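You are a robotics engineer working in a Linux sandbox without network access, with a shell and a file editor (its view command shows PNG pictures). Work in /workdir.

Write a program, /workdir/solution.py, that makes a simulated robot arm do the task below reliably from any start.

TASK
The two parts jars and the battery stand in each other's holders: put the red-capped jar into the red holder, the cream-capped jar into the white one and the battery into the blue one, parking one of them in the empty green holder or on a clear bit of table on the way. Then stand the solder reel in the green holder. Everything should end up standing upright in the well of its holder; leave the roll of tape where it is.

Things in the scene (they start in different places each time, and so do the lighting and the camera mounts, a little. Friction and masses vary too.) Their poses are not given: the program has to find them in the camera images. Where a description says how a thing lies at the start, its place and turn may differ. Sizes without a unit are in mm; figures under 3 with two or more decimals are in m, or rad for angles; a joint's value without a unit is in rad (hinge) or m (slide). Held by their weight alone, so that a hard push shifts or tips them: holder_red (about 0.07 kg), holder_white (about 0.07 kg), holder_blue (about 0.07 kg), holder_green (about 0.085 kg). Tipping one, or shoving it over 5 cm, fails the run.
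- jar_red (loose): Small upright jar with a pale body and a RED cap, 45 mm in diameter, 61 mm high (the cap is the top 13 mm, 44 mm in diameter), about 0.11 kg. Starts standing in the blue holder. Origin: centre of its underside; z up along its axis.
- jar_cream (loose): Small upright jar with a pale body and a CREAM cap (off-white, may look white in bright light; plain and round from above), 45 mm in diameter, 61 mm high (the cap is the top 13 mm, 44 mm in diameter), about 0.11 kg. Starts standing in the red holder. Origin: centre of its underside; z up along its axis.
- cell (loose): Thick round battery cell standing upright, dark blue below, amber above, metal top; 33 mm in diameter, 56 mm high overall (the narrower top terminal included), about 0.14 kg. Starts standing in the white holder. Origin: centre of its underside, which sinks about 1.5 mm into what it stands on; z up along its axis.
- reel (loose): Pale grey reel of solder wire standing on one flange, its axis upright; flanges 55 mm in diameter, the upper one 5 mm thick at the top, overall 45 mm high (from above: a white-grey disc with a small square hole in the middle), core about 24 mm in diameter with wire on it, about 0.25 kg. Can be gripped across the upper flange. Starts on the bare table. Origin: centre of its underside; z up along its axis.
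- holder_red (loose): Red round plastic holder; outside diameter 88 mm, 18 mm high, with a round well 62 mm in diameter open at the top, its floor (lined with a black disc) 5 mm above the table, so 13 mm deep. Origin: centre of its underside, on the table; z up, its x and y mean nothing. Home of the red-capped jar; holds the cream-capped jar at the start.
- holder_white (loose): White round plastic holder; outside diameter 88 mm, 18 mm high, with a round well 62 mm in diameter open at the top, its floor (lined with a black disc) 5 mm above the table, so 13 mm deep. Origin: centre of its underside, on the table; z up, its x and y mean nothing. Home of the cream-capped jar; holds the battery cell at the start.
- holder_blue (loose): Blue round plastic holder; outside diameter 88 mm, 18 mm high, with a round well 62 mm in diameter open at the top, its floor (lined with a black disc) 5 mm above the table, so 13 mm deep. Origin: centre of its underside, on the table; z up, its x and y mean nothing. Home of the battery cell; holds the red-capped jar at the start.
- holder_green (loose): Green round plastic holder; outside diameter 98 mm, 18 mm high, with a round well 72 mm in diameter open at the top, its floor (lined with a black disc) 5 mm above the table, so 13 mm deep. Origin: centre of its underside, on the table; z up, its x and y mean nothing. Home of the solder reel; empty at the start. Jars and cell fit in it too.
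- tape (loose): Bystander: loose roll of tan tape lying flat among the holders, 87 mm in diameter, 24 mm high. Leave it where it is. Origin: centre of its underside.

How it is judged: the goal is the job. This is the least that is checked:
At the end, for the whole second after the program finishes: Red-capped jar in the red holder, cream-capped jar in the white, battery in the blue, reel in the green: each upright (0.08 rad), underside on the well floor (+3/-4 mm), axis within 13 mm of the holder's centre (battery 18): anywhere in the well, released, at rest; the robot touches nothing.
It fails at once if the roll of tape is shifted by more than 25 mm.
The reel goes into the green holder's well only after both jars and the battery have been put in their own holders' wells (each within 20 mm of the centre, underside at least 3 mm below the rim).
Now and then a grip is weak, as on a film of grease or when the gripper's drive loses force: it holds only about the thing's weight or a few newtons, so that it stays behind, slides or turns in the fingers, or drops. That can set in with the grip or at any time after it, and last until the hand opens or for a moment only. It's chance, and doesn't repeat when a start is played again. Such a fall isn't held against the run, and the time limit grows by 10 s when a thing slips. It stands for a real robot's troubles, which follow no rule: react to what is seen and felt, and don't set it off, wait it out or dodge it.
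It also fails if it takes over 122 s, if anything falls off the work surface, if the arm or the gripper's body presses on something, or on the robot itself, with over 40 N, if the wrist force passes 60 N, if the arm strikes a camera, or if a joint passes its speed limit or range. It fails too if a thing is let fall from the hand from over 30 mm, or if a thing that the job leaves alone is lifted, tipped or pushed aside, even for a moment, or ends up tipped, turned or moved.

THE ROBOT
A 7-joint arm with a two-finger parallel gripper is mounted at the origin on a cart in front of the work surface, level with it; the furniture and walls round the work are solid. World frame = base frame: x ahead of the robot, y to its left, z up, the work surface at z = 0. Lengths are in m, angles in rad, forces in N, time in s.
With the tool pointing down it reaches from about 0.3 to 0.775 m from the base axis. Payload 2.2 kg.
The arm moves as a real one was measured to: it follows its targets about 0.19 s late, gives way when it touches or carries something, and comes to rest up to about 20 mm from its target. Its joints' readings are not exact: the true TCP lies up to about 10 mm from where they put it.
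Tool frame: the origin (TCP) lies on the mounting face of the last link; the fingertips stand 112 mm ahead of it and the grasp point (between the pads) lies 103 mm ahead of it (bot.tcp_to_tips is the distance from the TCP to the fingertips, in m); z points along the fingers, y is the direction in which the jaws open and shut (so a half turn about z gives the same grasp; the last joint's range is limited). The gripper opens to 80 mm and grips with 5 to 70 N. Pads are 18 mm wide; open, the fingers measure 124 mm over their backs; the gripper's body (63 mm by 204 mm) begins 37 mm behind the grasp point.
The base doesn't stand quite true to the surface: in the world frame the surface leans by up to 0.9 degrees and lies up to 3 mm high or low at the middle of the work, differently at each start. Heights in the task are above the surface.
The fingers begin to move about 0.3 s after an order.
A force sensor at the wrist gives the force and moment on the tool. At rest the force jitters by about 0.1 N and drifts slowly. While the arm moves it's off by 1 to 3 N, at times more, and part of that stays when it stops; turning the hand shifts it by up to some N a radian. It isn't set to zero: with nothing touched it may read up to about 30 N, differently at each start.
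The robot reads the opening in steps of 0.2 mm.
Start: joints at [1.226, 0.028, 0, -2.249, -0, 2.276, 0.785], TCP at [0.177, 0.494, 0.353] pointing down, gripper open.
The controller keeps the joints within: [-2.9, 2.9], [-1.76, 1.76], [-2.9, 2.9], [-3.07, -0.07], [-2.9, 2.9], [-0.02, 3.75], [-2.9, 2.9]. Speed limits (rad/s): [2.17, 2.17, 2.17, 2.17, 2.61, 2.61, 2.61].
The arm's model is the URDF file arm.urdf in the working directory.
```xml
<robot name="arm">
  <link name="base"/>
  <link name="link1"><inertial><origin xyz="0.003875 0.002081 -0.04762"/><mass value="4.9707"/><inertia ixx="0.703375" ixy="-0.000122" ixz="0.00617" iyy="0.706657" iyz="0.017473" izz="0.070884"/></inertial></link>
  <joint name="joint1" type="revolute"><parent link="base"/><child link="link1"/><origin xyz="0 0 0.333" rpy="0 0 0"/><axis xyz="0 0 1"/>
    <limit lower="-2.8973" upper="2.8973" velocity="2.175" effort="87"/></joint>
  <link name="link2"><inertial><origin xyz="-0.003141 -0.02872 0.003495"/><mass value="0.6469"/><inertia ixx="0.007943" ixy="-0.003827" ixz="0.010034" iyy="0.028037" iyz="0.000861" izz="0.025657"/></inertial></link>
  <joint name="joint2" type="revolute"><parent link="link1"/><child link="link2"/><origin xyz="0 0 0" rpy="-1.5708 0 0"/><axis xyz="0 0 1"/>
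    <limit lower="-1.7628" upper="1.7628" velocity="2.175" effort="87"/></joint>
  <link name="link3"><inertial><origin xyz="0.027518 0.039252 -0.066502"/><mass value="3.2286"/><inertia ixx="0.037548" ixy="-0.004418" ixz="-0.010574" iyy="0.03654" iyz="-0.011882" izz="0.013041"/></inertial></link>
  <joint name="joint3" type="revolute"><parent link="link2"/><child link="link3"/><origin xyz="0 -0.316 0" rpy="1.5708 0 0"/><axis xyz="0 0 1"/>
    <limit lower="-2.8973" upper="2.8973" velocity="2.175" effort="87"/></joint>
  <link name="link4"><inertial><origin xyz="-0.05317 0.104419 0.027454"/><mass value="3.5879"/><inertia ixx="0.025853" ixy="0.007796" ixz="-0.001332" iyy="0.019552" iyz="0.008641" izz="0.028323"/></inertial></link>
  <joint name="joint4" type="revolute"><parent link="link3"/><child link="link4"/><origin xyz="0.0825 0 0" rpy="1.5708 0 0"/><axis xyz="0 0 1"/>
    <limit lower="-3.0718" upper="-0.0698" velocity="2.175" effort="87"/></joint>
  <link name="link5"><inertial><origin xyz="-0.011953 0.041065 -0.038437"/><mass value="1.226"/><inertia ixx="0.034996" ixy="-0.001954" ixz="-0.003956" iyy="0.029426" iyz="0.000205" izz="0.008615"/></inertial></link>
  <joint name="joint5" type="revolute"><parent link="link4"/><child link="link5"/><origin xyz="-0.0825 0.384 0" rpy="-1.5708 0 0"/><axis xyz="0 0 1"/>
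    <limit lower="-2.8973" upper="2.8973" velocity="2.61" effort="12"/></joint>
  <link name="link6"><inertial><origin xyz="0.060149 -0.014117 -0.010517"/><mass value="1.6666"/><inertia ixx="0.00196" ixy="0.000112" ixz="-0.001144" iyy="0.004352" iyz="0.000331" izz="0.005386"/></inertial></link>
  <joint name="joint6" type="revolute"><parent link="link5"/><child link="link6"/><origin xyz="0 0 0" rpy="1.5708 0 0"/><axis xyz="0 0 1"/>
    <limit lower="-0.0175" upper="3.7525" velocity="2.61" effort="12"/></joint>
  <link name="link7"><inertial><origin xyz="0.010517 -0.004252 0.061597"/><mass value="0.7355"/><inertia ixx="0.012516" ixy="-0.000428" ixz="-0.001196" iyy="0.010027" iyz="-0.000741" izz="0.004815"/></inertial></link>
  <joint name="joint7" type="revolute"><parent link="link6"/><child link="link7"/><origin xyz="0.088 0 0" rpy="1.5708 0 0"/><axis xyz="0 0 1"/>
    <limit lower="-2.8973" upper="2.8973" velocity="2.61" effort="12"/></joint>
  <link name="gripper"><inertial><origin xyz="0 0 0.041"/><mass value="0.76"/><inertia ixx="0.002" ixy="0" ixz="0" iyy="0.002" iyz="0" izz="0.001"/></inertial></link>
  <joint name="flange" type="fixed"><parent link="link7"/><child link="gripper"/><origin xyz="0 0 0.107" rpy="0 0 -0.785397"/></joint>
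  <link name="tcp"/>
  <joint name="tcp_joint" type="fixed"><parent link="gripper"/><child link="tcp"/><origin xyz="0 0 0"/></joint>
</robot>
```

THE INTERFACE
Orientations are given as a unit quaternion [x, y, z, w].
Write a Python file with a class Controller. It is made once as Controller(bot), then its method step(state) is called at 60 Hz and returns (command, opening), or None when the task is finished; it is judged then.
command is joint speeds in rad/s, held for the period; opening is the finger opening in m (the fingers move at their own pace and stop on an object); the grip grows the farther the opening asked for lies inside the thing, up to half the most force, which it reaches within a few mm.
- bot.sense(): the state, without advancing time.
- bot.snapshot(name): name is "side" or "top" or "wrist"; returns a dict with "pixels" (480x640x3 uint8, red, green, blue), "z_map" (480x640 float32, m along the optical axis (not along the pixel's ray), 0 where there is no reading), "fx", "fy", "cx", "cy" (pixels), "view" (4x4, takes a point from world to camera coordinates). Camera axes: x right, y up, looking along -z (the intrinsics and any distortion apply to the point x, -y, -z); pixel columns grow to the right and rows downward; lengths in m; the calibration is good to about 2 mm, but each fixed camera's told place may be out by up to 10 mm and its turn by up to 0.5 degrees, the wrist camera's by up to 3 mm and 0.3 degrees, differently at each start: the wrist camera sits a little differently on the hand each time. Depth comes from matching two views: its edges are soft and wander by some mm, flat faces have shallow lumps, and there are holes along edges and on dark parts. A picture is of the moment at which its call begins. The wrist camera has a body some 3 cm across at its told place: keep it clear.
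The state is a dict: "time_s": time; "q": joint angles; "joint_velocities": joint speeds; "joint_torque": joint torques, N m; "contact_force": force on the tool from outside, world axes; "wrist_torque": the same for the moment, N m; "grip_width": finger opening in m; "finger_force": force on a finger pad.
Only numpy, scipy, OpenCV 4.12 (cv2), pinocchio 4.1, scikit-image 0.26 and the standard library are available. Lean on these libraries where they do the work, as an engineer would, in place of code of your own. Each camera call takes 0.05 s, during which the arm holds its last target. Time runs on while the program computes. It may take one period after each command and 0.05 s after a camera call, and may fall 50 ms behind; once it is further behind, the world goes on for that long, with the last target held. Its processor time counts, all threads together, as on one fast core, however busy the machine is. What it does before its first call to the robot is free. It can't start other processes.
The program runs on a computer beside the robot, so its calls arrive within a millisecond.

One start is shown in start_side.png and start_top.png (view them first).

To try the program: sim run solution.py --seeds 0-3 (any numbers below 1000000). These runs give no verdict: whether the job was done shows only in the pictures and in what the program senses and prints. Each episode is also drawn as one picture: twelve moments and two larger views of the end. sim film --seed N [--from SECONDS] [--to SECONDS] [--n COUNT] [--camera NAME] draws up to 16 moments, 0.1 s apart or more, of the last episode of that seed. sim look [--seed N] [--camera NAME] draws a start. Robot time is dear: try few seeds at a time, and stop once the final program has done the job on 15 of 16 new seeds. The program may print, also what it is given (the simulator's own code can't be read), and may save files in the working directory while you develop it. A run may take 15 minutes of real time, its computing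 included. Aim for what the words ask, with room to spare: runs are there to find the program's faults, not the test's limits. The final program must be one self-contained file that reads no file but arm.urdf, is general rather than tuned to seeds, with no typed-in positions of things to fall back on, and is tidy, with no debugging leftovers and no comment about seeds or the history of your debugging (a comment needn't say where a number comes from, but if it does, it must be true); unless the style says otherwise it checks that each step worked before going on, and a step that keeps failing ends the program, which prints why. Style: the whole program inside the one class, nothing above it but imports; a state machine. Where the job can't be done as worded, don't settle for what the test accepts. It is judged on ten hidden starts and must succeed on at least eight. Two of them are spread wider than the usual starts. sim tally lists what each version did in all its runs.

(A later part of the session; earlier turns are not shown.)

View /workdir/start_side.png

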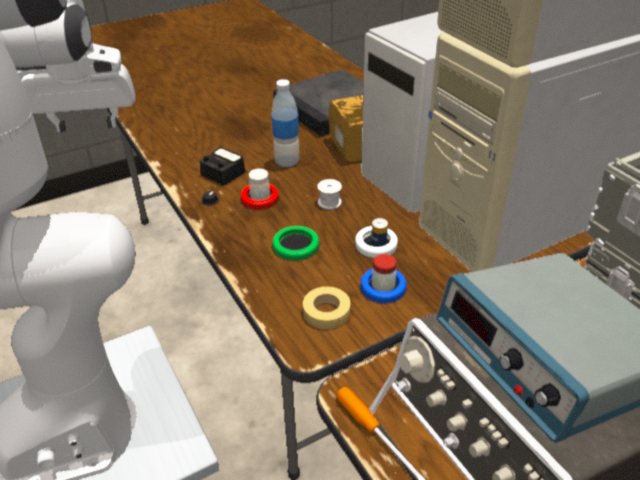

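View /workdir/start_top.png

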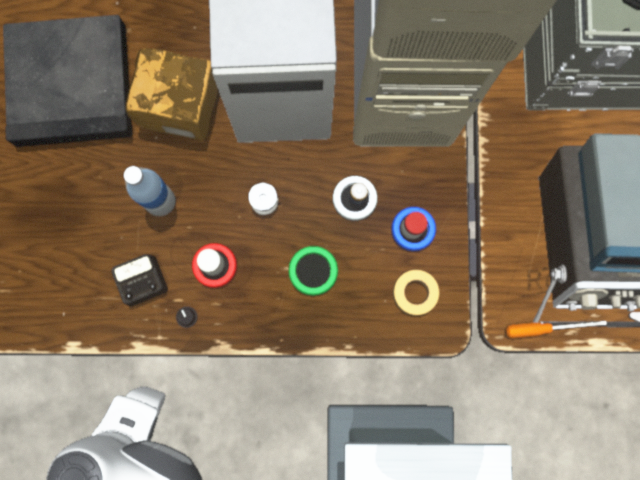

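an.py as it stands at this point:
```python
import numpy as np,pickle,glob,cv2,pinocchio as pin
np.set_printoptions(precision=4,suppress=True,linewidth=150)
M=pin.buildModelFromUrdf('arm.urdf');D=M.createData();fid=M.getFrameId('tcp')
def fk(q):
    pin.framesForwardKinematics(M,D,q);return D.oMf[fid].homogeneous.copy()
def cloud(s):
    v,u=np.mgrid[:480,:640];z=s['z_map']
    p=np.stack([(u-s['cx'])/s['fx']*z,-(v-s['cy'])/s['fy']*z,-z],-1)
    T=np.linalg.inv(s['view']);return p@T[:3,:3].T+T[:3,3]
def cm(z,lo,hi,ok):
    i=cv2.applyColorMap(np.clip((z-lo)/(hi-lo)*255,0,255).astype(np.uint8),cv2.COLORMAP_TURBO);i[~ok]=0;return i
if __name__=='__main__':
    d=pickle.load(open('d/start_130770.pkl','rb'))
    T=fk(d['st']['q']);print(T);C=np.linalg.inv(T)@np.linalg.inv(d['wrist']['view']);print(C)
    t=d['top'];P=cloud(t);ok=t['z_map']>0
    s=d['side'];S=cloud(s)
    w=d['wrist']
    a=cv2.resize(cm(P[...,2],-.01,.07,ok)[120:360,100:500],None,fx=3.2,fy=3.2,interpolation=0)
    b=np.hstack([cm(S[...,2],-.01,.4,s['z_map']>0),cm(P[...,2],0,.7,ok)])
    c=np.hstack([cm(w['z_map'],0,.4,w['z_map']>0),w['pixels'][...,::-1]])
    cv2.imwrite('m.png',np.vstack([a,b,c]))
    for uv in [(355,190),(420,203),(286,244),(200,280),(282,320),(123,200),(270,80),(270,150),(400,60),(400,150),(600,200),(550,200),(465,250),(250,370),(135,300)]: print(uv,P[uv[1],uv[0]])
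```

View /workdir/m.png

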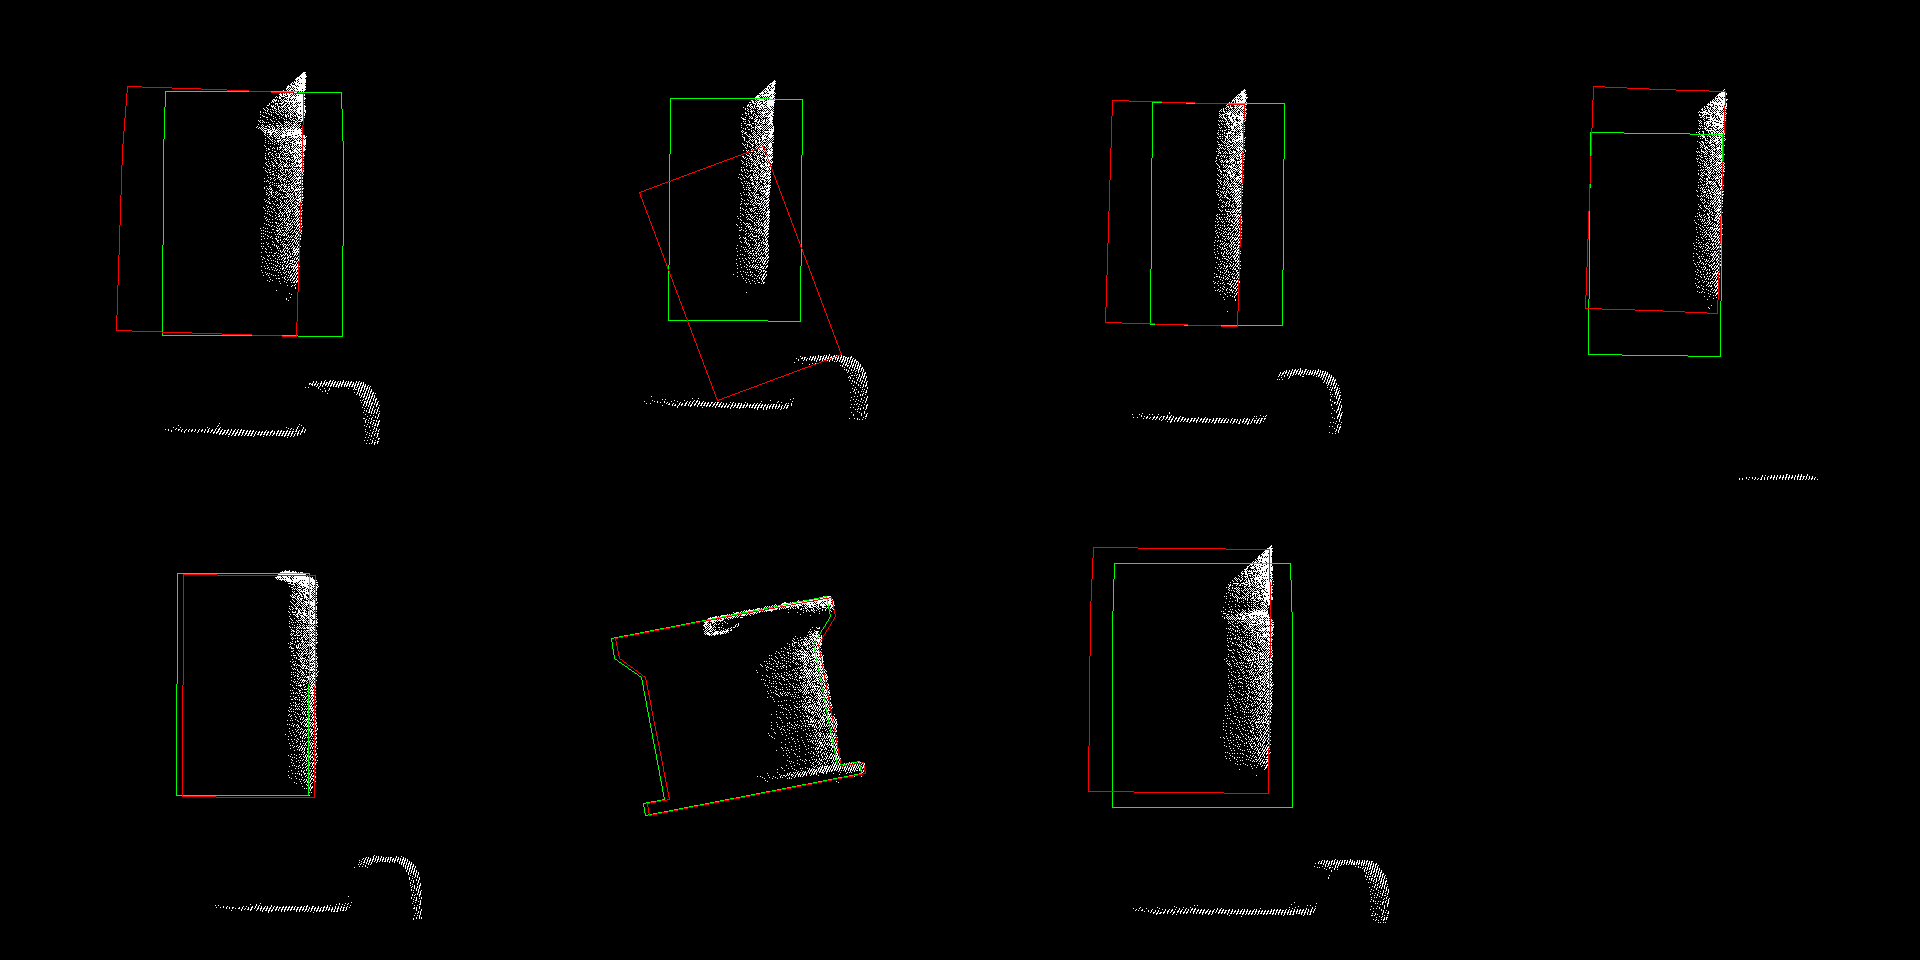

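```bash
cd /workdir; cat > tune.py <<'E'
from an import *
import itertools
from scipy.optimize import differential_evolution
log,shots,fits=pickle.load(open('d/run_130770.pkl','rb'))
def load(tag):
    log=pickle.load(open(f'd/run_{tag}.pkl','rb'))[0]
    t=np.array([l[0]['time_s'] for l in log]);tt=np.arange(0,min(t[-1],60),1/60);k=(np.searchsorted(t,tt+1e-4)-1).clip(0)
    f=lambda X:np.stack([np.interp(tt,t,X[:,j]) for j in range(7)],1)
    return np.array([l[3] for l in log])[k],f(np.array([l[0]['q'] for l in log])),f(np.array([l[2] for l in log]))
def plant(x,v,u,a,tau,db,b):
    for _ in range(2):
        h=1/120;f=u+b-x;vn=(v*a/h+f);vn=np.sign(vn)*np.maximum(abs(vn)-db,0)/(a/h+tau);v=vn;x=x+v*h
    return x,v
if __name__=='__main__':
  for tag in ('130770','86540'):
    U,Q,R=load(tag)
    G=np.array(list(itertools.product(range(0,7),(.003,.006,.01,.015,.02,.03),np.arange(.08,.28,.02),(.005,.009,.013,.017,.021,.025),(-.005,0,.005,.01,.015))))
    d=G[:,0].astype(int)
    for j in (0,1,3,5,6):
        x=np.full(len(G),Q[0,j]);v=x*0;e=x*0
        for k in range(2400):
            e+=(x-Q[k,j])**2;x,v=plant(x,v,U[np.maximum(k-d,0),j],*G[:,1:].T)
        i=e.argmin();print(tag,j,G[i],np.sqrt(e[i]/2400))
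E
time python tune.py
```

```text
130770 0 [5.    0.006 0.12  0.005 0.   ] 0.004375055273099446
130770 1 [4.    0.015 0.18  0.021 0.015] 0.005226264932526988
130770 3 [6.    0.006 0.16  0.025 0.01 ] 0.005662152151192601
130770 5 [6.    0.006 0.08  0.025 0.   ] 0.007989141475036758
130770 6 [ 3.     0.01   0.14   0.021 -0.005] 0.004986817965411314
86540 0 [6.    0.006 0.08  0.013 0.   ] 0.0036651324198804618
86540 1 [6.    0.01  0.14  0.021 0.015] 0.00574447691685175
86540 3 [6.    0.006 0.2   0.021 0.01 ] 0.006258796910006286
86540 5 [6.    0.003 0.08  0.025 0.   ] 0.007558818193870782
86540 6 [ 5.     0.003  0.1    0.021 -0.005] 0.005817789603818231

real	0m5.208s
user	0m5.674s
sys	0m0.136s
```

```bash
cd /workdir; cat > tune2.py <<'E'
from tune import *
from scipy.ndimage import uniform_filter1d as uf
rng=np.random.default_rng(0)
segs=[]
for amp,T in [(.5,1.2),(-.12,.8),(.05,.4),(-.4,2),(.008,.1),(-.05,1.),(.2,.5),(-.01,.1),(.3,2),(-.1,.8)]:
    segs+=[np.full(int(T*60),amp/int(T*60)),np.zeros(70)]
r=uf(uf(np.cumsum(np.concatenate([np.zeros(30)]+segs)),13,mode='nearest'),13,mode='nearest');sp=np.gradient(r)*60
rest=uf((abs(sp)>1e-4)*1.,30,origin=14)<1e-6
def run(C,P):
    kp,ki,kd,eps,F,L,pv,latch=[np.repeat(c,len(P)) for c in C.T];a,tau,db,b=[np.tile(p,len(C)) for p in P.T];pv=pv.astype(int)
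    x=np.zeros(len(kp));v=x*0;tr=-b*.5;H=[x*0]*5;E=[];s=x*0
    for k in range(len(r)):
        e=r[k]-x;ah=sp[np.minimum(k+pv,len(r)-1)];tr=np.clip(tr+ki*np.clip(e,-.01,.01)/60,-.04,.04)
        dr=np.tanh((sp[k]+ah)/.04)
        s=np.where(latch>0,np.clip(s*(1-1/60/np.maximum(latch,.02))+dr*.3,-1,1),dr)
        H.append(r[k]+L*ah+kp*e+kd*(sp[k]-v)+tr+F*np.clip(s+e/eps,-1,1));x,v=plant(x,v,H.pop(0),a,tau,db,b);E.append(e)
    E=np.array(E).reshape(len(r),len(C),len(P))
    return np.sqrt((E**2).mean((0,2))),np.sqrt((E[rest]**2).mean((0,2))),np.sqrt((E[rest]**2).mean(0)).max(1)
P=np.array([(a,tau,db,rng.normal()*.005) for a,tau in((.006,.13),(.015,.18),(.008,.19)) for db in (.006,.014,.024)])
C=np.array(list(itertools.product((.3,.7,1.1),(1.5,3,5),(0,.05),(.005,.01,.02,1),(.008,.012,.016),(.25,),(6,8),(0,.5,100))))
a,b,c=run(C,P)
for i in np.argsort(a+b+c)[:15]:print(C[i],np.array([a[i],b[i],c[i]])*1e3)
C=np.array([[.8,2,0,.005,.017,.25,8,0],[.8,2,0,.005,.014,.25,6,0]]);print(np.array(run(C,P)).T*1e3)
E
time python tune2.py
```

```text
[1.1   5.    0.05  0.01  0.016 0.25  8.    0.   ] [3.1459 1.7605 2.4564]
[1.1   5.    0.05  0.005 0.012 0.25  8.    0.   ] [3.5297 1.5622 2.3316]
[0.7   5.    0.05  0.005 0.012 0.25  8.    0.   ] [3.6948 1.4294 2.3135]
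[1.1   5.    0.05  0.01  0.012 0.25  8.    0.   ] [3.4977 1.6593 2.3131]
[0.7   5.    0.05  0.01  0.016 0.25  8.    0.   ] [3.2942 1.8993 2.6246]
[1.1   5.    0.05  0.02  0.016 0.25  8.    0.   ] [3.2386 1.9375 2.7946]
[1.1   5.    0.05  0.005 0.008 0.25  8.    0.   ] [3.9941 1.6072 2.469 ]
[0.3   5.    0.05  0.005 0.016 0.25  8.    0.   ] [3.4579 1.7596 2.9209]
[1.1   3.    0.05  0.005 0.012 0.25  8.    0.5  ] [3.9486 1.8069 2.4073]
[1.1   5.    0.    0.01  0.012 0.25  8.    0.   ] [3.9397 1.7347 2.6331]
[1.1   5.    0.    0.02  0.016 0.25  8.    0.   ] [3.7673 1.9135 2.6348]
[1.1   5.    0.05  0.02  0.012 0.25  8.    0.   ] [3.7145 1.885  2.7769]
[1.1   5.    0.05  0.01  0.012 0.25  8.    0.5  ] [3.3086 1.9177 3.201 ]
[1.1   3.    0.05  0.005 0.012 0.25  6.    0.5  ] [3.872  1.9023 2.6656]
[1.1   5.    0.05  0.005 0.012 0.25  8.    0.5  ] [3.5754 1.8106 3.091 ]
[[4.871  3.294  7.6475]
 [4.469  2.7864 4.7923]]

real	0m1.052s
user	0m1.429s
sys	0m0.229s
```

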